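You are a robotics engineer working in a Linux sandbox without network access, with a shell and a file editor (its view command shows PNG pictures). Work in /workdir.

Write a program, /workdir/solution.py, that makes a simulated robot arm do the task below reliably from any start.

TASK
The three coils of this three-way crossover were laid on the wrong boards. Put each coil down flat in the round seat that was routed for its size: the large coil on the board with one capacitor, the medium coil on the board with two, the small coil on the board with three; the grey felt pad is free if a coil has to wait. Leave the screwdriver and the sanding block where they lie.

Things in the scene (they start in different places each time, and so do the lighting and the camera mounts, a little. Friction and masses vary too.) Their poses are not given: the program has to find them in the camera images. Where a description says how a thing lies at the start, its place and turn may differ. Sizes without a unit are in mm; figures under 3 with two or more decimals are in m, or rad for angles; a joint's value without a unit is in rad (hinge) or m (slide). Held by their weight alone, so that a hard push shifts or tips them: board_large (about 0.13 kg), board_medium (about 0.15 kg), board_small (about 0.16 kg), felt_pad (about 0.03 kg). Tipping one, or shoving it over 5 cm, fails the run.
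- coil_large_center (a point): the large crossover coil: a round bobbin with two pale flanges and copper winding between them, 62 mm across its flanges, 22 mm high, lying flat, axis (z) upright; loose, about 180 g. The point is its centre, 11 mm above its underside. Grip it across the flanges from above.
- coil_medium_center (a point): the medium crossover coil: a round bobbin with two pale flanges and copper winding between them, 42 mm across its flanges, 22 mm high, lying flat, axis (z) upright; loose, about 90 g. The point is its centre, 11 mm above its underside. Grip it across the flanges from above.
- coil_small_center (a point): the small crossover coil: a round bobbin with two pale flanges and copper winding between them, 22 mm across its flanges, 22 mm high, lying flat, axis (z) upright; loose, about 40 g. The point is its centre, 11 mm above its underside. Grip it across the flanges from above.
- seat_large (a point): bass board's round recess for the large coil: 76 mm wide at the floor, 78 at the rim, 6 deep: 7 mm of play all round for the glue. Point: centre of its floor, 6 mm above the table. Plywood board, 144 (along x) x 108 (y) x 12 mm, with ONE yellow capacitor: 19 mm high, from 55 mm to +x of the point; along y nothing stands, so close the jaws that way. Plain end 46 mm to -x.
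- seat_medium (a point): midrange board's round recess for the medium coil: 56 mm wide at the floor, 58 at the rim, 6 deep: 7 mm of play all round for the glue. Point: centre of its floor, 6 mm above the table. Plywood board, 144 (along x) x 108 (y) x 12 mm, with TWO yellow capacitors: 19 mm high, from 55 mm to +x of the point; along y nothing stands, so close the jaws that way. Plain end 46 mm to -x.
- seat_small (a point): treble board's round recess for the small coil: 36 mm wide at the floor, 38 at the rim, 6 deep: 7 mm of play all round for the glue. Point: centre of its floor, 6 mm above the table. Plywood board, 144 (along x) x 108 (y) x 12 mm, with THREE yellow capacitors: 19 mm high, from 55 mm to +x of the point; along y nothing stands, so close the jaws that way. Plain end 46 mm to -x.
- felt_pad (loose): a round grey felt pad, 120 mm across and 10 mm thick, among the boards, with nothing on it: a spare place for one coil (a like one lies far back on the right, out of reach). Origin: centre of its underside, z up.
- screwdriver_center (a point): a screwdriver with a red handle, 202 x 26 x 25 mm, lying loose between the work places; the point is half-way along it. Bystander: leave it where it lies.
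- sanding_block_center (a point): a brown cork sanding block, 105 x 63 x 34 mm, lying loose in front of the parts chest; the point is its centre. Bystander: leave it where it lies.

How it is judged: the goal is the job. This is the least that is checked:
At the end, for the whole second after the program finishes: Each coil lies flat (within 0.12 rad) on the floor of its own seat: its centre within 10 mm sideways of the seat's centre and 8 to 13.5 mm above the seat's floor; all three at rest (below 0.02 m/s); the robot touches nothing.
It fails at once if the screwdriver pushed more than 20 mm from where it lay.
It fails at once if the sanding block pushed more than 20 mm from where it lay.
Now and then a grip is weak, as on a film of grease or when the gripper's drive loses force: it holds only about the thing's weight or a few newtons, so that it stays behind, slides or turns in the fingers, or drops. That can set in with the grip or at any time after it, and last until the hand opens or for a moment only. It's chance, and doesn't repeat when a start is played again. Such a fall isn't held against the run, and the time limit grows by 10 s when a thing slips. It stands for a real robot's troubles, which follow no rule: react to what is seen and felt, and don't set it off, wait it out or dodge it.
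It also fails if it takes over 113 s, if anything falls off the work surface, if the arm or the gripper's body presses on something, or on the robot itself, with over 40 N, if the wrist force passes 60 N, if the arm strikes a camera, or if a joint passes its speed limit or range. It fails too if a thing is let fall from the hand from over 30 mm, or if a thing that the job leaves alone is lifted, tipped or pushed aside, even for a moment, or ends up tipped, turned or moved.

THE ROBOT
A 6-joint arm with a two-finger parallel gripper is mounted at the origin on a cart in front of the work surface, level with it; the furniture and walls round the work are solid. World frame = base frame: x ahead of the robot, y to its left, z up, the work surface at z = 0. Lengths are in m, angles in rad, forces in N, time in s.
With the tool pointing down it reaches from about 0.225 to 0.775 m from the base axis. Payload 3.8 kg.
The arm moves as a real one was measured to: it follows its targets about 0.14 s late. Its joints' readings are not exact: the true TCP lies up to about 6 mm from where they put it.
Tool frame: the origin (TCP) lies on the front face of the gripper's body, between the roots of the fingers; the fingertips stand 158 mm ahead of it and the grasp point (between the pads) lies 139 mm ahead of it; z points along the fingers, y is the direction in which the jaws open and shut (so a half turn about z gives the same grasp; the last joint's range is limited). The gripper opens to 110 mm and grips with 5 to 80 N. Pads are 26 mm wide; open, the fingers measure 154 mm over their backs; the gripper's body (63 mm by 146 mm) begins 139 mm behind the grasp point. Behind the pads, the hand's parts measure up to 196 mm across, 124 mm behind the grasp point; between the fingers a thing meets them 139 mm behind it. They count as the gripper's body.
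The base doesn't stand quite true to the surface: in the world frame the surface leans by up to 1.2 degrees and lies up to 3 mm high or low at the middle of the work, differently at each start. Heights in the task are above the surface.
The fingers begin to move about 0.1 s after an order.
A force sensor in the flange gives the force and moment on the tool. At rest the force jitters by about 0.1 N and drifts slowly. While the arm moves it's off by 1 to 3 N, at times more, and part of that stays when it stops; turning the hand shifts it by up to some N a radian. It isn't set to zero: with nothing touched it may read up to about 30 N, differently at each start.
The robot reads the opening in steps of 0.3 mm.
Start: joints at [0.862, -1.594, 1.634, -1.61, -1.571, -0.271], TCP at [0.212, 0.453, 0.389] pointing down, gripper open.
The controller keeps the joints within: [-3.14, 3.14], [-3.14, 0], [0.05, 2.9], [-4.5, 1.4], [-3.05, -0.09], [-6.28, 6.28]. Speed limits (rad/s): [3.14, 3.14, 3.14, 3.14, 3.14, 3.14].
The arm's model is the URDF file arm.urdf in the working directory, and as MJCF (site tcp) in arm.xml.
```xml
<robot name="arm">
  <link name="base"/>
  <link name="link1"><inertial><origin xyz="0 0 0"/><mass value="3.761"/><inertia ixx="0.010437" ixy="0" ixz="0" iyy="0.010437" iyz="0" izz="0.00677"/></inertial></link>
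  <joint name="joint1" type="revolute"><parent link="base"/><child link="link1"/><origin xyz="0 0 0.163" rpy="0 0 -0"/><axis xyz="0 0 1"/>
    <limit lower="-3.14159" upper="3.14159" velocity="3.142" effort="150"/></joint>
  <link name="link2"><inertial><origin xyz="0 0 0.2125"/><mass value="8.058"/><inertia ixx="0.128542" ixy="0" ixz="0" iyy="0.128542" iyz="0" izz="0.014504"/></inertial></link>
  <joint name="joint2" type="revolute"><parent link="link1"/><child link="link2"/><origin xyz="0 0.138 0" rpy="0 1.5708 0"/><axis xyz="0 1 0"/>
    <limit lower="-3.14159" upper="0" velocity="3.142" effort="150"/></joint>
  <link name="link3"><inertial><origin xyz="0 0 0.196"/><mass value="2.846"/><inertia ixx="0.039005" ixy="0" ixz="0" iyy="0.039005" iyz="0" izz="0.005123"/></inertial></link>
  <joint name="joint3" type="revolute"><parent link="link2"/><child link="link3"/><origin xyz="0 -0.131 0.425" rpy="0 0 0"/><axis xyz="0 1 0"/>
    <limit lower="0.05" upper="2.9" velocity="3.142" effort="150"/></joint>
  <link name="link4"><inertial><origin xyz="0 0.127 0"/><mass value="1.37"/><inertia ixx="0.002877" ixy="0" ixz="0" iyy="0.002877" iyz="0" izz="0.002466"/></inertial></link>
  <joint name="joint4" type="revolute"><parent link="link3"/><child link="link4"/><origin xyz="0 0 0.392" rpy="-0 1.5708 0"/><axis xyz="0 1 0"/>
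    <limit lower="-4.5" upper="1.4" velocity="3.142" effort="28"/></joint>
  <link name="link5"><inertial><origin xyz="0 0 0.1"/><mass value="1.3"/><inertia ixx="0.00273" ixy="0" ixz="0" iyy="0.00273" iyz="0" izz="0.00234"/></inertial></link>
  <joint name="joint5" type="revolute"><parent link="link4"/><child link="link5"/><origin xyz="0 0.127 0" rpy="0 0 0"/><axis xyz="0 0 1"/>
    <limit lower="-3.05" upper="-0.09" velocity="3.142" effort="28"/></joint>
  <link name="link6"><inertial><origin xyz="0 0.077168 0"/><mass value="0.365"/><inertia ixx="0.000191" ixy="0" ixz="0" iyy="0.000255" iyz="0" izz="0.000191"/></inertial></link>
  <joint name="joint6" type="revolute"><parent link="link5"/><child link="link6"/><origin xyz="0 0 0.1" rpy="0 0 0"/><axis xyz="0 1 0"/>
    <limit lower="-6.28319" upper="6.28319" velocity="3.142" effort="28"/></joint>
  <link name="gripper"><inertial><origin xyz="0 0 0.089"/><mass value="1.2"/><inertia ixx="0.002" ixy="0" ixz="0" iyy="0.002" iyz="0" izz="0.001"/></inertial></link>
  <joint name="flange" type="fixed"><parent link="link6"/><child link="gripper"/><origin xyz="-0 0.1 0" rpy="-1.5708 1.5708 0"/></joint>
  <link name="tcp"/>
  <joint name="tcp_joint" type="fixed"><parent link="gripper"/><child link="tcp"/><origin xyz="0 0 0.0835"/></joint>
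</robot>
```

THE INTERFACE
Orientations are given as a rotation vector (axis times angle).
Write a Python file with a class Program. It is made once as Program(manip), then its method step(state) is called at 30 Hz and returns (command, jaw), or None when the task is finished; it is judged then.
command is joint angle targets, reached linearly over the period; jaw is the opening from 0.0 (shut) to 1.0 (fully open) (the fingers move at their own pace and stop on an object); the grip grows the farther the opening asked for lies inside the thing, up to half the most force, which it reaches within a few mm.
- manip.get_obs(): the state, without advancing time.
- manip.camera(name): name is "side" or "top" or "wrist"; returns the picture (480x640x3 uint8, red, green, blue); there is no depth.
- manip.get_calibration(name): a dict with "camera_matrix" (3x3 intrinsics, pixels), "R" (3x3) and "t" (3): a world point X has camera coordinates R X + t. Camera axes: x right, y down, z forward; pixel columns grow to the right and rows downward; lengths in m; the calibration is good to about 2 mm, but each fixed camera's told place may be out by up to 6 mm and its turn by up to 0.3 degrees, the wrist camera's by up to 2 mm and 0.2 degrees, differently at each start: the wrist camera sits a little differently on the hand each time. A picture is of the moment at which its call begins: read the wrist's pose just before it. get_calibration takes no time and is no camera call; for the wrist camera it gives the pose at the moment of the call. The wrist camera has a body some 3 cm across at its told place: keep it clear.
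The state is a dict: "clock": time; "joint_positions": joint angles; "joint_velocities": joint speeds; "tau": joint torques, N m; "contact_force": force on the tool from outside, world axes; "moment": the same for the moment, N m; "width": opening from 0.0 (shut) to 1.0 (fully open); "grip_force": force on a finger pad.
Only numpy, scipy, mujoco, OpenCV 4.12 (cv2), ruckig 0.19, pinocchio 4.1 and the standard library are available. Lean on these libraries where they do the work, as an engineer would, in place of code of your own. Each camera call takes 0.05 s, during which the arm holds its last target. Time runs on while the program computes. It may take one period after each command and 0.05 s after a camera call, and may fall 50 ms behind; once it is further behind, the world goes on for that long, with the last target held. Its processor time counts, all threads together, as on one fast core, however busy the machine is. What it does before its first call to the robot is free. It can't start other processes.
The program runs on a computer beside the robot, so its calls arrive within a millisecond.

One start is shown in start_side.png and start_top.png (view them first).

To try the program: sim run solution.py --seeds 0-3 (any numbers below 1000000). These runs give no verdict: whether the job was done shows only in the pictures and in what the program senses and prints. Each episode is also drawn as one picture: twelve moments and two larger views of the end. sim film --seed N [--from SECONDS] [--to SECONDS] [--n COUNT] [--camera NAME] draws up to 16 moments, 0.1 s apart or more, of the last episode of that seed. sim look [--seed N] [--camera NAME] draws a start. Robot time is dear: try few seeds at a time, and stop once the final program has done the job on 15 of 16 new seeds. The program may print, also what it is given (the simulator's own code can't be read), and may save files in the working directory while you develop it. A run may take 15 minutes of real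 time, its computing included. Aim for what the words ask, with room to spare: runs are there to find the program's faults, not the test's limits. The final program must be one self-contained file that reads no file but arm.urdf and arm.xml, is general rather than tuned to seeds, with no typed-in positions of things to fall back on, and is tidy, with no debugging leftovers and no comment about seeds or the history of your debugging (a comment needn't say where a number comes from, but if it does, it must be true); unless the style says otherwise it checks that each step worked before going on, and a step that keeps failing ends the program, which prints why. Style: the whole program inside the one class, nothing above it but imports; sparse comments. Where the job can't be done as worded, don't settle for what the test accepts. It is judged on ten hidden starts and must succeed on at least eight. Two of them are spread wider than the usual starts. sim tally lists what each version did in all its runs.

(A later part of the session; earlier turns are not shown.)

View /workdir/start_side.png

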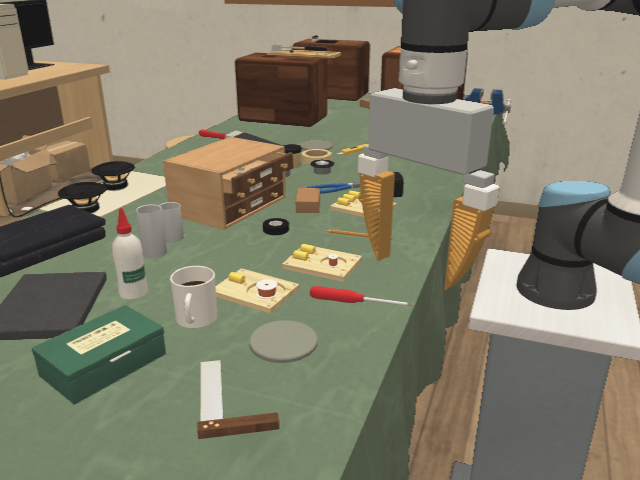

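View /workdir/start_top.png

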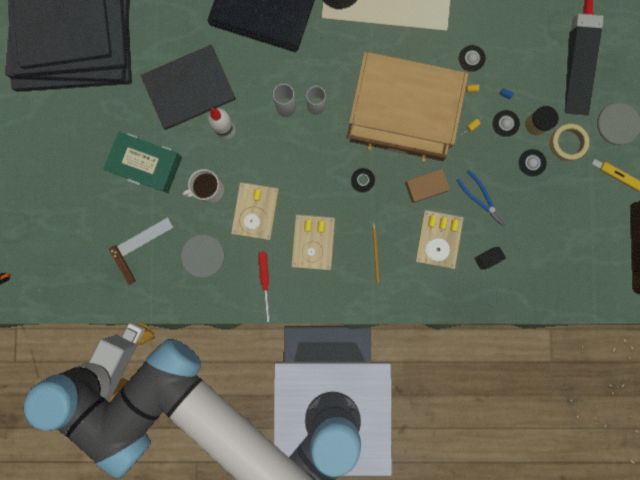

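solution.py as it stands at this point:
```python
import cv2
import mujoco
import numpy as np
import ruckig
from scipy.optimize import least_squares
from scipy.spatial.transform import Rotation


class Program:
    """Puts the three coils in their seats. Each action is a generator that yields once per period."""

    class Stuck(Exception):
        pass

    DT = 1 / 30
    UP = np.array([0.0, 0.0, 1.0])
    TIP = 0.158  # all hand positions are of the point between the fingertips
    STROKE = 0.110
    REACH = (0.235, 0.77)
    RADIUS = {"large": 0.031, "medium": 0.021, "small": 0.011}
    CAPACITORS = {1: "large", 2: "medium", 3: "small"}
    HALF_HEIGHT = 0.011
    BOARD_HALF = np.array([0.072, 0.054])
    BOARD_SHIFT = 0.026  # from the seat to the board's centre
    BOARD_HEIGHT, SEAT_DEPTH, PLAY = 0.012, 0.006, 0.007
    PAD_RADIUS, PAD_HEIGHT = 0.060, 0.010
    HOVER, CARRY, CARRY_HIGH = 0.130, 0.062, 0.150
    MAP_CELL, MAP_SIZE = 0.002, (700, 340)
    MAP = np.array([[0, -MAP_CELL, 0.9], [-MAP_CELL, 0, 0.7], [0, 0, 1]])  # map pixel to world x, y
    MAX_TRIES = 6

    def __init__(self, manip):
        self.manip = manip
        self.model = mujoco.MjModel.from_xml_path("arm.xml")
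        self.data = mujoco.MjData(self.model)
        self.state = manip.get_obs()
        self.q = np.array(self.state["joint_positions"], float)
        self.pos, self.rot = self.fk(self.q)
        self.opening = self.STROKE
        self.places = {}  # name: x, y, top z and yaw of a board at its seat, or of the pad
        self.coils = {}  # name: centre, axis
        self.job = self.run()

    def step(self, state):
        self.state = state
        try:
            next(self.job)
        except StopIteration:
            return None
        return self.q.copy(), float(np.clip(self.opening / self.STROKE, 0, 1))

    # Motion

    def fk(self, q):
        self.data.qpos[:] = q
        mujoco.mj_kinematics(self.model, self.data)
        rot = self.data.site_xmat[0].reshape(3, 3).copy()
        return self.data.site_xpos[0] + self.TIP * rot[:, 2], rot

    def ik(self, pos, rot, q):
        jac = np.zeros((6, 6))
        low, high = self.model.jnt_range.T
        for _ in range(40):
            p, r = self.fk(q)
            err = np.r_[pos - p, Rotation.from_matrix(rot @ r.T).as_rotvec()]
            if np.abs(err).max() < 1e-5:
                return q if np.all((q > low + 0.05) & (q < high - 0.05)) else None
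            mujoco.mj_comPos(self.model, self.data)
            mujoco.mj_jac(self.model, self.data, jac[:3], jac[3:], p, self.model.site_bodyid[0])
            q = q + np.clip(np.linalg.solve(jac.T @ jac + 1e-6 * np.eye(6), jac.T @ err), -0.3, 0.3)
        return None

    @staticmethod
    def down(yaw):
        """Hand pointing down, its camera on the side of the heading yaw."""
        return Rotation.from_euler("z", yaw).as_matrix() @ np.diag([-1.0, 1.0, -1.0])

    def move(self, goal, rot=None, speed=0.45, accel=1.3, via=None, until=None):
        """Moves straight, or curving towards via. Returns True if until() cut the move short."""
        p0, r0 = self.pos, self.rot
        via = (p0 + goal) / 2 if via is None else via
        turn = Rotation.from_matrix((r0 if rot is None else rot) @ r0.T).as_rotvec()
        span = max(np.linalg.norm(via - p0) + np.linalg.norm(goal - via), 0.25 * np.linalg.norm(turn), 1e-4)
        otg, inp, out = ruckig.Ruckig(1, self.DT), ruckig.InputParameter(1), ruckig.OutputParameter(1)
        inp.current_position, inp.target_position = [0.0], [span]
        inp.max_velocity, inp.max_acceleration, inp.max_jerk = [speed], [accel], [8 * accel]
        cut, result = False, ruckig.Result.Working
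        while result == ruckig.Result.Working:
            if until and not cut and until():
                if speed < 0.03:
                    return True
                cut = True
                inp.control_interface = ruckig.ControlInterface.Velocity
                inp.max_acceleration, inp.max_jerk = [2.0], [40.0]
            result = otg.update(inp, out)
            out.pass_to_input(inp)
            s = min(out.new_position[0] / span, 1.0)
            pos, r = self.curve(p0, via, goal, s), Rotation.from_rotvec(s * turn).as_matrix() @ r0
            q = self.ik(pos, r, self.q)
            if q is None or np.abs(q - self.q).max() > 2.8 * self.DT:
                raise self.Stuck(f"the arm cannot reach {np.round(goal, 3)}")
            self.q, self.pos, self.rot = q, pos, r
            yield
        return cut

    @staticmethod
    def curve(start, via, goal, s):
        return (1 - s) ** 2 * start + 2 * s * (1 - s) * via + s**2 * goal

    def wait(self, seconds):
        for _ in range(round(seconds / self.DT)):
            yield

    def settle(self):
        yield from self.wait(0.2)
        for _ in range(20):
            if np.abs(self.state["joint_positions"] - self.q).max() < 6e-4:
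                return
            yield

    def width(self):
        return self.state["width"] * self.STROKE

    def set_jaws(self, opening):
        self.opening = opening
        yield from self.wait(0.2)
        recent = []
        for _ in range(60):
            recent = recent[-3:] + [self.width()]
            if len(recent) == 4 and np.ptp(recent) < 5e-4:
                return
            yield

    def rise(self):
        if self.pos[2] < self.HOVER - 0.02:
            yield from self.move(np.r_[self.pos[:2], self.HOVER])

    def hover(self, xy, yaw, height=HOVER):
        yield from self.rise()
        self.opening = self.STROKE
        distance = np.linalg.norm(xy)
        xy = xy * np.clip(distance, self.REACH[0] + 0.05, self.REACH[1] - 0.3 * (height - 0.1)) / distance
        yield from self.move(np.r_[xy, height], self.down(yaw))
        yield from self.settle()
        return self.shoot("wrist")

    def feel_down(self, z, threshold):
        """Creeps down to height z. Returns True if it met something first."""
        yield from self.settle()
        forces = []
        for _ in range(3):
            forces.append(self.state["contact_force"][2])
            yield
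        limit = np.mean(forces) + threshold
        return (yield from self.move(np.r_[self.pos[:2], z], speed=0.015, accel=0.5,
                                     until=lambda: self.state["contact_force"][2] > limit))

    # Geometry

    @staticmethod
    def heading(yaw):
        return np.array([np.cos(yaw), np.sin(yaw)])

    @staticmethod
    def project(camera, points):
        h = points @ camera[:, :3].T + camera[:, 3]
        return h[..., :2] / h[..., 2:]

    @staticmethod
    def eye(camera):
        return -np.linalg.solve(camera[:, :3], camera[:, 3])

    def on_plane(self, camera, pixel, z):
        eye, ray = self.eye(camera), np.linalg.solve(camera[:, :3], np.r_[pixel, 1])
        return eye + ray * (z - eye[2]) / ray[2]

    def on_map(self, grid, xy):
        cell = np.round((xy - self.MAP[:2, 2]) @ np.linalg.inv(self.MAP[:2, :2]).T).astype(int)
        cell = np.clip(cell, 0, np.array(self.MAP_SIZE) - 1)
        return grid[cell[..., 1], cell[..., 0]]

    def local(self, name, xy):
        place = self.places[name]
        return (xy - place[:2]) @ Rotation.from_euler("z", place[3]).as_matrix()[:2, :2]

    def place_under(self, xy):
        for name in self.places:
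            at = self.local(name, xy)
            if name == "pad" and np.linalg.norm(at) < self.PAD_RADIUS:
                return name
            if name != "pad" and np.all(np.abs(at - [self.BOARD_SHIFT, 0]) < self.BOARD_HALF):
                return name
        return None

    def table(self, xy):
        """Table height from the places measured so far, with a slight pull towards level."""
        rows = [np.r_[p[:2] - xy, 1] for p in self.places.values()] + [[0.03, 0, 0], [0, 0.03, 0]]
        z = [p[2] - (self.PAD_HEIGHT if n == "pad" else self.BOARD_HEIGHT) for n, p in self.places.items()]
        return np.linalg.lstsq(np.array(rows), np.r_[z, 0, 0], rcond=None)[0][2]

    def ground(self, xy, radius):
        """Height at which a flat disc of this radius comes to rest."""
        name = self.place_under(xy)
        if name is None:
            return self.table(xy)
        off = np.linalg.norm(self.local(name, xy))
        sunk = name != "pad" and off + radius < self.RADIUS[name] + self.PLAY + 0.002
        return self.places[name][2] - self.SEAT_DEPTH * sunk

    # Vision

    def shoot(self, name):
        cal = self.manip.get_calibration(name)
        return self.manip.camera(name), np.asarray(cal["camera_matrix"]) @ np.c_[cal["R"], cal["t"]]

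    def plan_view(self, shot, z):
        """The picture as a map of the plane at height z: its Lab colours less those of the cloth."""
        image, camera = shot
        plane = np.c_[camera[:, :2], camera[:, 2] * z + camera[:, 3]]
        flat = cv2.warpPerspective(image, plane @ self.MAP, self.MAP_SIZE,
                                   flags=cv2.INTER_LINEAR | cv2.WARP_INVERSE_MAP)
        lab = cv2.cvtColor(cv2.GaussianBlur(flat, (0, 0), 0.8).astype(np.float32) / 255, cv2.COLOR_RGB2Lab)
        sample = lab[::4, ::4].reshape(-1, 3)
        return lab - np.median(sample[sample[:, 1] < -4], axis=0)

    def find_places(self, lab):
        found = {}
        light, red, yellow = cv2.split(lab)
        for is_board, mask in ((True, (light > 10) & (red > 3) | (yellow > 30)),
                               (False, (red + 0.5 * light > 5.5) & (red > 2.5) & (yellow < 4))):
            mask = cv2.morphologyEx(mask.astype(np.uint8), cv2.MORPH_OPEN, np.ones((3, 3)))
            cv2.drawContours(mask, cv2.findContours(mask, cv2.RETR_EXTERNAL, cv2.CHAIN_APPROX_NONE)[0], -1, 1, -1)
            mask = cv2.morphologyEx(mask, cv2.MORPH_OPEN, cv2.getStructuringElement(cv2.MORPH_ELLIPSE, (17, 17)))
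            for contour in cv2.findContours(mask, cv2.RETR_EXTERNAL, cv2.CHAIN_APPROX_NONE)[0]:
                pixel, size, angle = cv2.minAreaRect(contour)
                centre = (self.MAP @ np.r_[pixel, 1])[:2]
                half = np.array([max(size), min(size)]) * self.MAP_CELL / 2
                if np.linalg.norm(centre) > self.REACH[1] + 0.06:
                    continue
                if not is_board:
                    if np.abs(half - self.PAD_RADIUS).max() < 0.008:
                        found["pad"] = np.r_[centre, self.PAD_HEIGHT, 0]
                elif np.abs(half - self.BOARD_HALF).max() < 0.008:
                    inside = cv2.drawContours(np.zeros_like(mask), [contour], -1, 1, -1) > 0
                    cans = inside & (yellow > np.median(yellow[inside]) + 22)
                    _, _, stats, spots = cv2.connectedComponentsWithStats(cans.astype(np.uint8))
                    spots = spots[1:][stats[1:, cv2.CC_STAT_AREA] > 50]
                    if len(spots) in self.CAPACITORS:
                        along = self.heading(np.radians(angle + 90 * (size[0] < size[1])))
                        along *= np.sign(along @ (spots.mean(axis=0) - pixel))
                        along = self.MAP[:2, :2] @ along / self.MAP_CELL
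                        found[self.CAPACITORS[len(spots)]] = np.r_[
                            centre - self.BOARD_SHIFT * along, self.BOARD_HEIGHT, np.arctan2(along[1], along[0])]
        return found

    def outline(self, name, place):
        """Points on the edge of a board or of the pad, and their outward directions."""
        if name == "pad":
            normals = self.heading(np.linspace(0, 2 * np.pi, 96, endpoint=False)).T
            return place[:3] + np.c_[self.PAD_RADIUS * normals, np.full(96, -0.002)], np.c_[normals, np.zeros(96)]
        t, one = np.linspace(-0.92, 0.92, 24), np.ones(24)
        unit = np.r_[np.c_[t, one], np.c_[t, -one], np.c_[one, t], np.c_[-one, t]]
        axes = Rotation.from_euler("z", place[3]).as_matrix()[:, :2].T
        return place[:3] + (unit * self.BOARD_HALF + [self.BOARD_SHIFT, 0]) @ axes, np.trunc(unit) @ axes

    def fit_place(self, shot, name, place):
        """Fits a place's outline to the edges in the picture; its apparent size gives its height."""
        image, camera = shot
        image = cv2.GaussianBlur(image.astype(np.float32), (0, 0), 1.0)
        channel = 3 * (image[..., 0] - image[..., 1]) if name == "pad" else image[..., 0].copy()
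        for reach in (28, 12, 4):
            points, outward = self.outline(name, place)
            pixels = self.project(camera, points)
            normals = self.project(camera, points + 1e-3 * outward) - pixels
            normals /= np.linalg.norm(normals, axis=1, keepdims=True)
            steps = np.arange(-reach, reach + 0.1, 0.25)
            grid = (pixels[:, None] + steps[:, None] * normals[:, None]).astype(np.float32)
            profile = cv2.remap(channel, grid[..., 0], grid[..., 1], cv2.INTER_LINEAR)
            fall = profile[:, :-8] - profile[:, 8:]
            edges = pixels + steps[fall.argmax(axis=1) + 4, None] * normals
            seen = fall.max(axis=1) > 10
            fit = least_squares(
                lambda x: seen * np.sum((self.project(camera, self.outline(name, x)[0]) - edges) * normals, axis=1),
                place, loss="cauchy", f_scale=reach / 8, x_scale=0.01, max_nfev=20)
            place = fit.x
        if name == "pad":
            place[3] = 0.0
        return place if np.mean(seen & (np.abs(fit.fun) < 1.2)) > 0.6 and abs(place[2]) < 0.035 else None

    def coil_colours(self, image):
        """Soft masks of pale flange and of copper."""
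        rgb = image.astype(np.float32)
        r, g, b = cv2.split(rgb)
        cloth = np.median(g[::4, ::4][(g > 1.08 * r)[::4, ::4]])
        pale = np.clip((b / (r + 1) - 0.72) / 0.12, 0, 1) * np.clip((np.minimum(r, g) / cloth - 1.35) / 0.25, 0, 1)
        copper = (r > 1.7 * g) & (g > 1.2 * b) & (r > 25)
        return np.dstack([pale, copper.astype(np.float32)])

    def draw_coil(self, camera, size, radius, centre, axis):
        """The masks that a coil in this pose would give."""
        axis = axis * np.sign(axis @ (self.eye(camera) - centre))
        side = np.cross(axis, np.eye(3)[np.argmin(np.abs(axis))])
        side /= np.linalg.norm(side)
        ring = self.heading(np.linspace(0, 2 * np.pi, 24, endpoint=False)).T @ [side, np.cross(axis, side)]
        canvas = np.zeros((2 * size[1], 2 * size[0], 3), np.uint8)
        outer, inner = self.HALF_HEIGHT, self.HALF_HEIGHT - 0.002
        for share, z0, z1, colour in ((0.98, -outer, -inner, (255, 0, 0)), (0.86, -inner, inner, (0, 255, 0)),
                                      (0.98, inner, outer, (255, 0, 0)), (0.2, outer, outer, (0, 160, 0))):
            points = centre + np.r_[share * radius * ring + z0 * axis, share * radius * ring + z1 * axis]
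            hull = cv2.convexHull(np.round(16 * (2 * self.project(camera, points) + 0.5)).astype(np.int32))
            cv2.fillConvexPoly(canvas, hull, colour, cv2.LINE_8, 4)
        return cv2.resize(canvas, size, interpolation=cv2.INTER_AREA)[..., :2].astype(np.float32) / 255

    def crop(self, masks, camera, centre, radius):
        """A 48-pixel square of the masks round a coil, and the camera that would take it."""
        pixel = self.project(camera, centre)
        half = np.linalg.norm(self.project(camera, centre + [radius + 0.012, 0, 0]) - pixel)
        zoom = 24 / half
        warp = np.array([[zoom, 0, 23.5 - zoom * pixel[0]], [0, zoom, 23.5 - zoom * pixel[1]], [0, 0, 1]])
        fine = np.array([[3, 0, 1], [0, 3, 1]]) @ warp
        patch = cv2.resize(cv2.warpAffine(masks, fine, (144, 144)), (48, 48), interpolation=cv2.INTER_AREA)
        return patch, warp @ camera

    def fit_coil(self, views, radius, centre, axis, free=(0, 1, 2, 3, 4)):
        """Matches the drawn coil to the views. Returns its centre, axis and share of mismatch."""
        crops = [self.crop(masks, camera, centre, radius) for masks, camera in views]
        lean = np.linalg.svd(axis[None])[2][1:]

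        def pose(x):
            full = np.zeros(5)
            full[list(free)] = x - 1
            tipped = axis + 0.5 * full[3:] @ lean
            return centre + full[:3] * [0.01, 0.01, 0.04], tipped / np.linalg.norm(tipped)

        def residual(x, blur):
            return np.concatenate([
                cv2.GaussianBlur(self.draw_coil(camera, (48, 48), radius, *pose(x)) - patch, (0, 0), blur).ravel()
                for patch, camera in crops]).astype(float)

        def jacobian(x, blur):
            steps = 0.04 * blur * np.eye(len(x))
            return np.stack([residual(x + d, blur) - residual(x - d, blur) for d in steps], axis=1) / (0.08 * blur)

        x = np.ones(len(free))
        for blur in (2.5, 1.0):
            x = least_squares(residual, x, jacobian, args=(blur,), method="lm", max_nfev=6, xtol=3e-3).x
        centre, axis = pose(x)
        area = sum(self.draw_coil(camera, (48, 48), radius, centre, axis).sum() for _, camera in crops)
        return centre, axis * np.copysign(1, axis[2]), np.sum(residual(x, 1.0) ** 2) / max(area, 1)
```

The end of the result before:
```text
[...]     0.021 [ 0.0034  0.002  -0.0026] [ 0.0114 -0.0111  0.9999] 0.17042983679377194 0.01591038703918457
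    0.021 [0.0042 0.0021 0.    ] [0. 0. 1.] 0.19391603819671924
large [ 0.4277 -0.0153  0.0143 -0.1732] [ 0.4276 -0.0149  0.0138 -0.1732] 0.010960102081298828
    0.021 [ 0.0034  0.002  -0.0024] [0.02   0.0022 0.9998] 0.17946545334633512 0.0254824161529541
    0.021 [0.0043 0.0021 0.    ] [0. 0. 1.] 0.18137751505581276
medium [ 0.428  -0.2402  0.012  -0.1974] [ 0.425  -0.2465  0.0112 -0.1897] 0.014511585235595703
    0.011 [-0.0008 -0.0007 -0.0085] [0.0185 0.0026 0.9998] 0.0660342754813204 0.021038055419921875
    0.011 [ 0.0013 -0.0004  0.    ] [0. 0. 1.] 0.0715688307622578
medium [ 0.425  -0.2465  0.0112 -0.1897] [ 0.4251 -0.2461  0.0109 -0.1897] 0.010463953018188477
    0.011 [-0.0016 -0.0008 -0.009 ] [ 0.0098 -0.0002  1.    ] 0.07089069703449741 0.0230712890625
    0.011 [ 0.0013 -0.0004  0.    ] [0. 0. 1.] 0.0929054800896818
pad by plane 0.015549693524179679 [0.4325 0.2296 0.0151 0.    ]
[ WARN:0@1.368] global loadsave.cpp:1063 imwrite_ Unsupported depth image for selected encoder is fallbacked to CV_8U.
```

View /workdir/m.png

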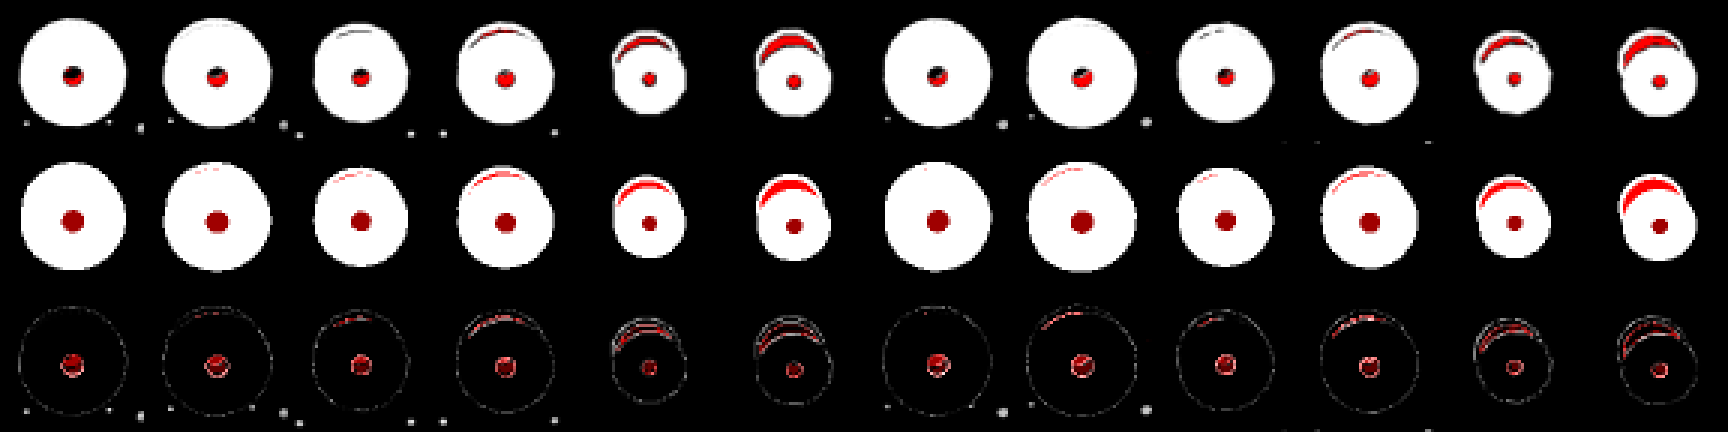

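```bash
cd /workdir; python - <<'E'
s=open('solution.py').read()
i=s.index('    def draw_coil')
s=s[:i]+'''    def draw_coil(self, camera, radius, centre, axis):
        """The masks that a coil in this pose would give."""
        axis = axis * np.copysign(1, axis @ (self.eye(camera) - centre))
        ring = self.heading(np.linspace(0, 2 * np.pi, 24, endpoint=False)).T @ np.linalg.svd(axis[None])[2][1:]

        def drum(r, *heights):
            pixels = self.project(camera, centre + np.concatenate([r * ring + z * axis for z in heights]))
            return cv2.convexHull(np.float32(16 * (2 * pixels + 0.5)))

        outer, inner, flange = self.HALF_HEIGHT, self.HALF_HEIGHT - 0.002, 0.99 * radius - 0.0004
        bore = drum(0.185 * radius, outer)
        shapes = [(drum(flange, -outer, -inner), (255, 0)), (drum(0.84 * radius, -inner, inner), (0, 255)),
                  (drum(flange, inner, outer), (255, 0)), (bore, (0, 255)),
                  (cv2.intersectConvexConvex(bore, drum(0.185 * radius, -outer))[1], (0, 0))]
        canvas = np.zeros((2 * self.PATCH, 2 * self.PATCH, 2), np.uint8)
        for shape, colour in shapes:
            if shape is not None:
                cv2.fillConvexPoly(canvas, np.int32(np.round(shape)), colour, cv2.LINE_8, 4)
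        return cv2.resize(canvas, None, fx=0.5, fy=0.5, interpolation=cv2.INTER_AREA).astype(np.float32) / 255

    def crop(self, view, radius, centre):
        """A small square of the masks round a coil, and the camera that would take it."""
        masks, camera = view
        pixel, n = self.project(camera, centre), self.PATCH
        zoom = n / 2 / np.linalg.norm(self.project(camera, centre + [radius + 0.014, 0, 0]) - pixel)
        warp = np.r_[np.c_[zoom * np.eye(2), (n - 1) / 2 - zoom * pixel], [self.UP]]
        fine = cv2.warpAffine(masks, np.array([[3, 0, 1], [0, 3, 1]]) @ warp, (3 * n, 3 * n))
        return cv2.resize(fine, (n, n), interpolation=cv2.INTER_AREA), warp @ camera

    def mismatch(self, view, radius, centre, axis):
        patch, camera = self.crop(view, radius, centre)
        drawn = self.draw_coil(camera, radius, centre, axis)
        near = cv2.dilate(drawn.max(axis=2), np.ones((7, 7))) > 0
        return np.sum(cv2.GaussianBlur(drawn - patch, (0, 0), 1)[near] ** 2) / max(drawn.sum(), 1)

    def fit_coil(self, views, radius, centre, axis, free):
        """Matches the drawn coil to the views. free picks from x, y, z and the two leans."""
        crops = [self.crop(view, radius, centre) for view in views]
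        lean = np.linalg.svd(axis[None])[2][1:]

        def pose(x):
            change = np.zeros(5)
            change[list(free)] = x - 1
            tipped = axis + 0.7 * change[3:] @ lean
            return centre + 0.01 * change[:3], tipped / np.linalg.norm(tipped) * np.copysign(1, tipped[2])

        def residual(x, blur):
            return np.concatenate([
                cv2.GaussianBlur(self.draw_coil(camera, radius, *pose(x)) - patch, (0, 0), blur).ravel()
                for patch, camera in crops]).astype(float)

        def jacobian(x, blur):
            steps = 0.05 * blur * np.eye(len(x))
            return np.stack([residual(x + d, blur) - residual(x - d, blur) for d in steps], axis=1) / (0.1 * blur)

        x = np.ones(len(free))
        for blur in (2.5, 1.0):
            x = least_squares(residual, x, jacobian, args=(blur,), method="lm", max_nfev=7, xtol=2e-3).x
        return pose(x)

    def resting_height(self, xy, radius, axis):
        tilt = np.arccos(min(abs(axis[2]), 1))
        across = radius if tilt < self.FLAT else 0.0
        return self.ground(xy, across) + self.HALF_HEIGHT * np.cos(tilt) + radius * np.sin(tilt)

    def find_coil(self, shot, name, near, within):
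        """The best match for a coil in any attitude near a point: mismatch, centre, axis."""
        view, camera, radius = (self.coil_colours(shot[0]), shot[1]), shot[1], self.RADIUS[name]
        pale = (view[0][..., 0] > 0.5).astype(np.uint8)
        solid = cv2.morphologyEx(pale | view[0][..., 1].astype(np.uint8), cv2.MORPH_CLOSE, np.ones((5, 5)))
        solid = cv2.morphologyEx(solid, cv2.MORPH_OPEN, np.ones((7, 7)))
        contours, tree = cv2.findContours(pale, cv2.RETR_CCOMP, cv2.CHAIN_APPROX_NONE)
        seeds = [(c[:, 0].mean(axis=0), self.HALF_HEIGHT) for i, c in enumerate(contours) if tree[0, i, 3] >= 0]
        for blobs in (solid, solid & view[0][..., 1].astype(np.uint8)):
            _, _, stats, spots = cv2.connectedComponentsWithStats(blobs)
            seeds += [(spot, 0.0) for spot in spots[1:][stats[1:, cv2.CC_STAT_AREA] > 60]]
        leaning = [np.r_[np.sin(tilt) * self.heading(turn), np.cos(tilt)]
                   for tilt, turns in ((0.6, np.arange(8) * np.pi / 4), (1.55, np.arange(8) * np.pi / 8))
                   for turn in turns]
        best = (np.inf, None, None)
        for axes in ([self.UP], leaning):
            starts = []
            for pixel, offset in seeds:
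                xy = self.on_plane(camera, pixel, 0.02)[:2]
                if np.linalg.norm(xy - near) < within:
                    for axis in axes:
                        z = self.resting_height(xy, radius, axis) + offset * axis[2]
                        centre = self.on_plane(camera, pixel, z) - offset * axis
                        starts.append((self.mismatch(view, radius, centre, axis), centre, axis))
            for rough, centre, axis in sorted(starts, key=lambda start: start[0])[:3]:
                if rough < 0.7 and best[0] > self.CLOSE_MATCH:
                    centre, axis = self.fit_coil([view], radius, centre, axis, (0, 1, 3, 4))
                    centre = self.on_plane(camera, self.project(camera, centre),
                                           self.resting_height(centre[:2], radius, axis))
                    best = min(best, (self.mismatch(view, radius, centre, axis), centre, axis), key=lambda b: b[0])
            if best[0] < self.CLOSE_MATCH:
                break
        return best

    @staticmethod
    def not_cloth(lab):
        mask = (np.abs(lab) > [14, 5, 10]).any(axis=2).astype(np.uint8)
        return cv2.morphologyEx(mask, cv2.MORPH_OPEN, np.ones((2, 2)))

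    def clutter(self, lab):
        """Map of everything that is neither cloth nor a work place."""
        mask = self.not_cloth(lab)
        to_map = np.linalg.inv(self.MAP)
        for name, place in self.places.items():
            points, outward = self.outline(name, place)
            edge = np.c_[(points + 0.008 * outward)[:, :2], np.ones(len(points))] @ to_map[:2].T
            cv2.fillConvexPoly(mask, cv2.convexHull(np.int32(np.round(edge))), 0)
        return mask

    def wider_than(self, mask, width):
        n = round(width / self.MAP_CELL) | 1
        return cv2.morphologyEx(mask, cv2.MORPH_OPEN, cv2.getStructuringElement(cv2.MORPH_ELLIPSE, (n, n)))

    def clearance(self, mask):
        return cv2.distanceTransform(1 - mask, cv2.DIST_L2, 5) * self.MAP_CELL

    # Looking

    def read_overhead(self):
        for _ in range(3):
            lab = self.plan_view(self.shoot("top"), self.BOARD_HEIGHT)
            self.places.update(self.find_places(lab))
            if len(self.places) == 4:
                clutter = self.clutter(lab)
                self.off_clutter = self.clearance(clutter)
                self.off_bulky = self.clearance(self.wider_than(cv2.morphologyEx(
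                    clutter, cv2.MORPH_CLOSE, np.ones((3, 3))), 0.04))
                return
            yield
        raise self.Stuck(f"the top camera shows only {sorted(self.places)} of the three boards and the pad")

    def look_at_place(self, name):
        for _ in range(3):
            place = self.places[name]
            back = 0.045 if name == "pad" else 0.005
            shot = yield from self.hover(place[:2] - back * self.heading(place[3]), place[3])
            fitted = self.fit_place(shot, name, place)
            if fitted is None:
                fitted = self.fit_place(shot, name, self.find_places(self.plan_view(shot, place[2])).get(name, place))
            if fitted is not None:
                self.places[name] = fitted
                self.stale.discard(name)
                return shot
        raise self.Stuck(f"the wrist camera cannot make out the edges of the place '{name}'")

    def survey(self):
        todo = set(self.places)
        while todo:
            name = max(todo, key=lambda n: np.arctan2(self.places[n][1], self.places[n][0]))
            todo.remove(name)
            shot = yield from self.look_at_place(name)
            matches = {c: self.find_coil(shot, c, self.places[name][:2], 0.05) for c in self.RADIUS}
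            coil = min(matches, key=lambda c: matches[c][0])
            if matches[coil][0] < self.FAIR_MATCH:
                self.coils[coil] = matches[coil][1:]

    def search(self, name, near):
        """Finds a coil roughly: first round a point, then over the whole work area."""
        middle = np.mean([place[:2] for place in self.places.values()], axis=0)
        spots = [(near, self.HOVER, 0.0), (near - [0.07, 0], 0.28, 0.0), (near + [0, 0.07], 0.28, -np.pi / 2)]
        spots += [(middle + [dx, dy], 0.28, 0.0) for dx, side in ((-0.17, 1), (0.05, -1))
                  for dy in side * np.array([-0.3, 0.0, 0.3])]
        for xy, height, yaw in spots:
            shot = yield from self.hover(xy, yaw, height)
            mismatch, centre, axis = self.find_coil(shot, name, xy, 0.5)
            if mismatch < self.FAIR_MATCH:
                self.coils[name] = centre, axis
                return
        raise self.Stuck(f"the {name} coil is nowhere to be seen")

    def measure(self, name):
        """Looks at a coil from just above it. Returns the picture, or None if it isn't where it was."""
        xy, radius = self.coils.pop(name)[0][:2], self.RADIUS[name]
        under = self.place_under(xy)
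        at_place = under is not None and np.linalg.norm(self.local(under, xy)) < 0.025
        shot = yield from (self.look_at_place(under) if at_place else self.hover(xy - [0.02, 0], 0.0))
        mismatch, centre, axis = self.find_coil(shot, name, xy, 0.06)
        if mismatch > self.FAIR_MATCH:
            return None
        views = [(self.coil_colours(shot[0]), shot[1])]
        if at_place and axis[2] > np.cos(self.FLAT) and mismatch < self.CLOSE_MATCH:
            centre[2] = self.ground(centre[:2], radius) + self.HALF_HEIGHT
            self.coils[name] = self.fit_coil(views, radius, centre, self.UP, (0, 1))
            return shot
        # What it rests on is unknown, so its height comes from a second viewpoint.
        other = yield from self.hover(centre[:2] - [0.13, 0], 0.0)
        views.append((self.coil_colours(other[0]), other[1]))
        sight = self.project(shot[1], centre)
        centre = min((self.on_plane(shot[1], sight, z) for z in centre[2] + np.arange(-0.02, 0.04, 0.004)),
                     key=lambda c: self.mismatch(views[1], radius, c, axis))
        self.coils[name] = self.fit_coil(views, radius, centre, axis, range(5))
        return shot

    def locate(self, name, near):
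        for _ in range(3):
            if name not in self.coils:
                yield from self.search(name, near)
            shot = yield from self.measure(name)
            if shot is not None:
                return shot
        raise self.Stuck(f"the {name} coil cannot be made out from close by")

    # Planning

    def seated(self, name):
        centre, axis = self.coils[name]
        return axis[2] > np.cos(self.FLAT) and np.linalg.norm(self.local(name, centre[:2])) < self.PLAY - 0.001

    def in_the_way(self, place, coil):
        return [other for other, (centre, _) in self.coils.items() if other != coil and
                np.linalg.norm(self.local(place, centre[:2])) < self.RADIUS[coil] + self.RADIUS[other] + 0.022]

    def next_move(self):
        todo = [name for name in ("medium", "large", "small") if not self.seated(name)]
        for name in todo:
            if not self.in_the_way(name, name):
                return name, name
        for name in todo:
            if any(name in self.in_the_way(other, other) for other in todo) and not self.in_the_way("pad", name):
                return name, "pad"
        if todo:
            raise self.Stuck("the seats that are needed and the pad are all taken")
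        return None

    def height_at(self, xy, name, low, high):
        """Height of what a fingertip would meet, the named coil aside."""
        z = self.ground(xy, np.inf)
        under = self.place_under(xy)
        if under is None:
            z += 0.035 if self.on_map(high, xy) else 0.009 * self.on_map(low, xy)
        elif under != "pad":
            along, across = self.local(under, xy)
            count = next(n for n, board in self.CAPACITORS.items() if board == under)
            z += 0.019 * (0.053 < along < 0.090 and abs(across) < 0.016 * count - 0.004)
        for other, (centre, _) in self.coils.items():
            if other != name and np.linalg.norm(xy - centre[:2]) < self.RADIUS[other] + 0.003:
                z = max(z, centre[2] + self.HALF_HEIGHT)
        return z

    def plan_grip(self, name, shot):
        """Fingertip point, hand orientation and opening for gripping a coil across its flanges."""
        (centre, axis), radius = self.coils[name], self.RADIUS[name]
        low = self.clutter(self.plan_view(shot, self.table(centre[:2]) + 0.012))
        spot = np.linalg.solve(self.MAP, np.r_[centre[:2], 1])[:2]
        cv2.circle(low, np.int32(np.round(spot)), round((radius + 0.006) / self.MAP_CELL), 0, -1)
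        high = cv2.dilate(self.wider_than(low, 0.013), np.ones((3, 3)))
        under = self.place_under(centre[:2])
        home = self.places[under][3] if under else 0.0
        tilt = np.arccos(min(axis[2], 1))
        if tilt < 0.3:
            hands = [(self.down(home + turn), centre + 0.01 * axis - 0.0105 * self.UP, 0.001 * abs(turn)
                      + 0.02 * abs(axis[:2] @ self.heading(home + turn + np.pi / 2)))
                     for turn in np.arange(-6, 7) * np.pi / 12]
        else:
            hands = []
            for top in ([axis] if tilt < 1.3 else [axis, -axis]):
                angle, lean = np.arccos(top[2]), np.arctan2(top[1], top[0])
                swing = Rotation.from_rotvec(min(angle, np.pi / 4) * np.r_[self.heading(lean + np.pi / 2), 0])
                rot = swing.as_matrix() @ self.down(np.arctan(np.tan(lean)))
                hands.append((rot, centre - 0.002 * rot[:, 2] * (tilt > 1.0), 0.0))
        plans = []
        for rot, tip, cost in hands:
            if not self.workable(tip, rot):
                continue
            for gap in (0.010, 0.005):
                soles = [tip + rot[:, 0] * x + rot[:, 1] * side * (radius + y) for x in (-0.014, 0.0, 0.014)
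                         for side in (-1, 1) for y in (0.001, gap + 0.001, gap + 0.008)]
                lift = max(0.0, max(self.height_at(p[:2], name, low, high) + 0.003 - p[2] for p in soles))
                plans.append((lift + cost + 0.001 * (gap < 0.01), lift, tip, rot, 2 * (radius + gap)))
        plans = [plan for plan in plans if plan[1] < 0.009]
        if not plans:
            raise self.Stuck(f"there is no room for the fingers beside the {name} coil")
        _, lift, tip, rot, opening = min(plans, key=lambda plan: plan[0])
        return tip + lift * self.UP, rot, opening

    def workable(self, tip, rot):
        """Whether the arm can take this pose with its hand clear of the base and of bulky things."""
        wrist, body = (tip - 0.34 * rot[:, 2])[:2], (tip - 0.16 * rot[:, 2])[:2]
        if not self.REACH[0] < np.linalg.norm(wrist) < self.REACH[1] + 0.02:
            return False
        return rot[2, 2] < -0.85 or self.on_map(self.off_bulky, body) > 0.06

    def plan_route(self, start, goal):
        """A curve that is short, stays off the clutter and well away from bulky things, and its height."""
        s = np.linspace(0, 1, 40)[:, None]
        across = (goal - start)[::-1] * [1, -1]
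        routes = []
        for bend in np.linspace(-0.6, 0.6, 13):
            via = (start + goal) / 2 + bend * across
            path = self.curve(start, via, goal, s)
            room = self.on_map(self.off_bulky, path)
            blocked = room.min() < min(0.065, room[0] - 0.003, room[-1] - 0.003) or room.min() < 0.01
            length = np.linalg.norm(np.diff(path, axis=0), axis=1).sum()
            cost = length * (1 + 2 * np.mean(self.on_map(self.off_clutter, path) < 0.025)) + 10 * blocked
            distance = np.linalg.norm(path, axis=1)
            if bend == 0 or self.REACH[0] + 0.08 < distance.min() and distance.max() < self.REACH[1]:
                routes.append((cost, via, self.CARRY_HIGH if blocked else self.CARRY))
        return min(routes, key=lambda route: route[0])[1:]

    def plan_standing(self, name, held):
        """Where, and with which hand pose, to stand up a coil that was gripped on its side."""
        spots = [] if self.in_the_way("pad", name) else [self.places["pad"][:2]]
        grid = self.pos[:2] + np.mgrid[-0.3:0.3:0.02, -0.3:0.3:0.02].reshape(2, -1).T
        grid = grid[self.on_map(self.off_clutter, grid) > 0.06]
        spots += sorted(grid, key=lambda xy: np.linalg.norm(xy - self.pos[:2]))
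        around = [0.06 * self.heading(a) for a in np.arange(12) * np.pi / 6]
        for xy in spots:
            if xy is not spots[0] or self.place_under(xy) != "pad":
                if any(self.place_under(xy + d) for d in around):
                    continue
            for turn in (0.0, 0.7, -0.7, 1.4, -1.4):
                rot = Rotation.from_euler("z", turn).as_matrix() @ held
                if self.workable(np.r_[xy, 0.02], rot):
                    return xy, rot
        raise self.Stuck(f"there is no room to stand the {name} coil up")

    # Handling

    def pick(self, name, tip, rot, opening):
        """Closes on the coil. Returns whether it is between the fingers."""
        diameter = 2 * self.RADIUS[name]
        self.opening = opening
        if rot[2, 2] > -0.99:
            yield from self.move(np.r_[tip[:2], self.HOVER], rot)
        yield from self.move(tip + 0.05 * self.UP, rot)
        yield from self.move(tip + 0.016 * self.UP, speed=0.15)
        if (yield from self.feel_down(tip[2], 4.0)):
            yield from self.move(self.pos + 0.003 * self.UP)
            if self.pos[2] > tip[2] + 0.006:
                return False
        yield from self.set_jaws(diameter - 0.012)
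        if abs(self.width() - diameter) < 0.004 and self.state["grip_force"] > 10:
            return True
        yield from self.set_jaws(opening)
        return False

    def dropped(self):
        return self.width() < self.opening + 0.002

    def transfer(self, name, target):
        """One try at taking a coil to a place. Returns where to look for it afterwards."""
        shot = yield from self.locate(name, self.pos[:2])
        if self.seated(name):
            return None
        centre, axis = self.coils[name]
        tip, rot, opening = self.plan_grip(name, shot)
        if not (yield from self.pick(name, tip, rot, opening)):
            print(f"No firm grip on the {name} coil.")
            return centre[:2]
        offset = self.rot.T @ (centre - self.pos) * [1, 0, 1]
        if axis[2] < np.cos(1.0):
            top = axis * np.sign(axis @ -rot[:, 2])
            goal, rot = self.plan_standing(name, Rotation.align_vectors([self.UP], [top])[0].as_matrix() @ rot)
        else:
            goal, rot = self.places[target][:2], self.down(self.places[target][3])
        goal = np.r_[goal, self.ground(goal, self.RADIUS[name]) + self.HALF_HEIGHT] - rot @ offset
        via, height = self.plan_route(self.pos[:2], goal[:2])
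        start, end = (np.r_[xy, self.table(xy) + height + max(0, -(rot @ offset)[2])] for xy in (self.pos[:2], goal[:2]))
        start[2] = max(start[2], self.pos[2] + 0.03)
        del self.coils[name]
        legs = ((start, None, None), (end, rot, np.r_[via, (start[2] + end[2]) / 2]), (goal + 0.014 * self.UP, None, None))
        for point, turn, bend in legs:
            if (yield from self.move(point, turn, speed=0.25, accel=0.8, via=bend, until=self.dropped)):
                break
        else:
            yield from self.feel_down(goal[2] - 0.003, 3.0)
        if self.dropped():
            print(f"The {name} coil slipped out of the fingers.")
            return self.pos[:2]
        yield from self.move(self.pos + 0.001 * self.UP)
        yield from self.set_jaws(2 * self.RADIUS[name] + 0.016)
        self.coils[name] = goal + rot @ offset, self.UP
        return goal[:2]

    def job_steps(self):
        yield from self.read_overhead()
        yield from self.survey()
        for name in self.RADIUS:
            if name not in self.coils:
                yield from self.locate(name, self.pos[:2])
        tries = dict.fromkeys(self.RADIUS, 0)
        while move := self.next_move():
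            name, target = move
            tries[name] += 1
            if tries[name] > self.MAX_TRIES:
                raise self.Stuck(f"the {name} coil is not in its seat after {self.MAX_TRIES} tries")
            if target in self.stale:
                yield from self.look_at_place(target)
            near = yield from self.transfer(name, target)
            if near is not None:
                if name not in self.coils:
                    self.stale |= {n for n, place in self.places.items() if np.linalg.norm(place[:2] - near) < 0.2}
                yield from self.locate(name, near)

    def run(self):
        try:
            yield from self.job_steps()
            print("All three coils are in their seats.")
        except self.Stuck as reason:
            print(f"Stopped: {reason}.")
'''
s=s.replace("    MAX_TRIES = 6\n","    PATCH = 48\n    CLOSE_MATCH, FAIR_MATCH = 0.03, 0.15\n    FLAT = 0.08\n    MAX_TRIES = 7\n")
s=s.replace("        self.job = self.run()","        self.stale = set()\n        self.off_clutter = self.off_bulky = None\n        self.job = self.run()")
open('solution.py','w').write(s)
E
cat > t3.py <<'E'
from solution import *
import pickle,glob,time
np.set_printoptions(precision=4,suppress=True,linewidth=150)
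p=Program.__new__(Program)
for f in sorted(glob.glob('data/p1*')):
    d=pickle.load(open(f,'rb'))
    p.places=p.find_places(p.plan_view(d['top'],.012)); p.coils={}
    for isb,pos,yaw,shot,st in d['looks']:
        if pos[2]<.1: continue
        n=p.place_under(pos[:2]); p.places[n]=p.fit_place(shot,n,p.places[n])
        for c in p.RADIUS:
            t0=time.time(); r=p.find_coil(shot,c,p.places[n][:2],.05); print(n,c,r,round(time.time()-t0,3))
            if r[0]<.1:
                p.coils[c]=r[1:]; print('  dz',p.fit_coil([(p.coil_colours(shot[0]),shot[1])],p.RADIUS[c],*r[1:],range(5))[0]-r[1])
                t0=time.time(); print('   ',p.plan_grip(c,shot)[::2],time.time()-t0)
T=[]
for f in sorted(glob.glob('data/p0*'))[1:7]:
    d=pickle.load(open(f,'rb')); img,c=d['top']; p.places={}
    p.shoot=lambda n:(img,c['camera_matrix']@np.c_[c['R'],c['t']])
    list(p.read_overhead())
    im=np.dstack([(p.off_clutter==0)*120+(p.off_bulky==0)*120]*3).astype(np.uint8)
    import itertools
    for a,b in itertools.combinations(p.places.values(),2):
        via,h=p.plan_route(a[:2],b[:2]); path=p.curve(a[:2],via,b[:2],np.linspace(0,1,30)[:,None])
        cv2.polylines(im,[np.int32(np.c_[path,np.ones(30)]@np.linalg.inv(p.MAP)[:2].T)],False,(0,255,0) if h<.1 else (0,0,255))
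    T.append(im)
cv2.imwrite('m.png',np.vstack([np.hstack(T[i:i+2]) for i in (0,2,4)]))
E
OMP_NUM_THREADS=1 python t3.py
```

View /workdir/m.png

```text
pad large (inf, None, None) 0.009
pad medium (inf, None, None) 0.008
pad small (inf, None, None) 0.008
small large (np.float32(0.001809011), array([0.6652, 0.1568, 0.0306]), array([0.0138, 0.0002, 0.9999])) 0.029
  dz [0.0003 0.0001 0.0006]
    (array([0.6654, 0.1568, 0.0301]), 0.082) 0.0582888126373291
small medium (np.float32(0.5351931), array([0.6632, 0.1536, 0.0311]), array([0.1215, 0.346 , 0.9303])) 0.157
small small (inf, None, None) 0.035
large large (np.float32(0.38628054), array([0.4805, 0.0681, 0.0385]), array([-0.5312,  0.5024,  0.6822])) 0.181
large medium (np.float32(0.0031724225), array([0.4722, 0.0711, 0.02  ]), array([0.0253, 0.0148, 0.9996])) 0.023
  dz [0.0001 0.0001 0.0002]
    (array([0.4725, 0.0712, 0.0195]), 0.062) 0.042334556579589844
large small (np.float32(0.5601346), array([0.4819, 0.069 , 0.0224]), array([0.2152, 0.257 , 0.9422])) 0.218
medium large (np.float32(0.7608829), array([ 0.4113, -0.2596,  0.0379]), array([-0.9813,  0.0316,  0.1899])) 0.103
medium medium (np.float32(0.5472459), array([ 0.4286, -0.2545,  0.0289]), array([-0.5718, -0.5719,  0.5881])) 0.143
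medium small (np.float32(0.011596864), array([ 0.4203, -0.2605,  0.0166]), array([0.0188, 0.0043, 0.9998])) 0.023
  dz [-0.0001  0.     -0.0004]
    (array([ 0.4205, -0.2605,  0.0161]), 0.041999999999999996) 0.03393197059631348
pad large (inf, None, None) 0.004
pad medium (inf, None, None) 0.003
pad small (inf, None, None) 0.003
small large (np.float32(0.0025377502), array([0.639 , 0.0584, 0.0282]), array([ 0.0138, -0.0004,  0.9999])) 0.023
  dz [-0.      0.     -0.0004]
    (array([0.6392, 0.0584, 0.0277]), 0.082) 0.05370903015136719
small medium (np.float32(0.50691456), array([0.6346, 0.0578, 0.0312]), array([0.522 , 0.0646, 0.8505])) 0.125
small small (np.float32(0.7267271), array([0.6532, 0.0521, 0.0239]), array([ 0.167 , -0.1426,  0.9756])) 0.059
large large (np.float32(0.38088042), array([ 0.4398, -0.0177,  0.038 ]), array([-0.4696,  0.5259,  0.7092])) 0.169
large medium (np.float32(0.0036220618), array([ 0.4318, -0.0132,  0.0199]), array([ 0.0281, -0.0092,  0.9996])) 0.02
  dz [0.0001 0.     0.0003]
    (array([ 0.4321, -0.0133,  0.0194]), 0.062) 0.04128837585449219
large small (np.float32(0.5429846), array([ 0.442 , -0.011 ,  0.0217]), array([0.1407, 0.2128, 0.9669])) 0.193
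medium large (np.float32(0.7290179), array([ 0.4204, -0.2542,  0.0372]), array([-0.6754, -0.7292,  0.1098])) 0.089
medium medium (np.float32(0.54258573), array([ 0.4361, -0.2507,  0.0287]), array([-0.3194,  0.7528,  0.5756])) 0.153
medium small (np.float32(0.01177683), array([ 0.4263, -0.2468,  0.0165]), array([ 0.028 , -0.0019,  0.9996])) 0.019
  dz [-0.0003 -0.0001 -0.0011]
    (array([ 0.4266, -0.2468,  0.016 ]), 0.041999999999999996) 0.03260517120361328
/workdir/solution.py:321: RuntimeWarning: invalid value encountered in cast
  cv2.fillConvexPoly(canvas, np.int32(np.round(shape)), colour, cv2.LINE_8, 4)
```

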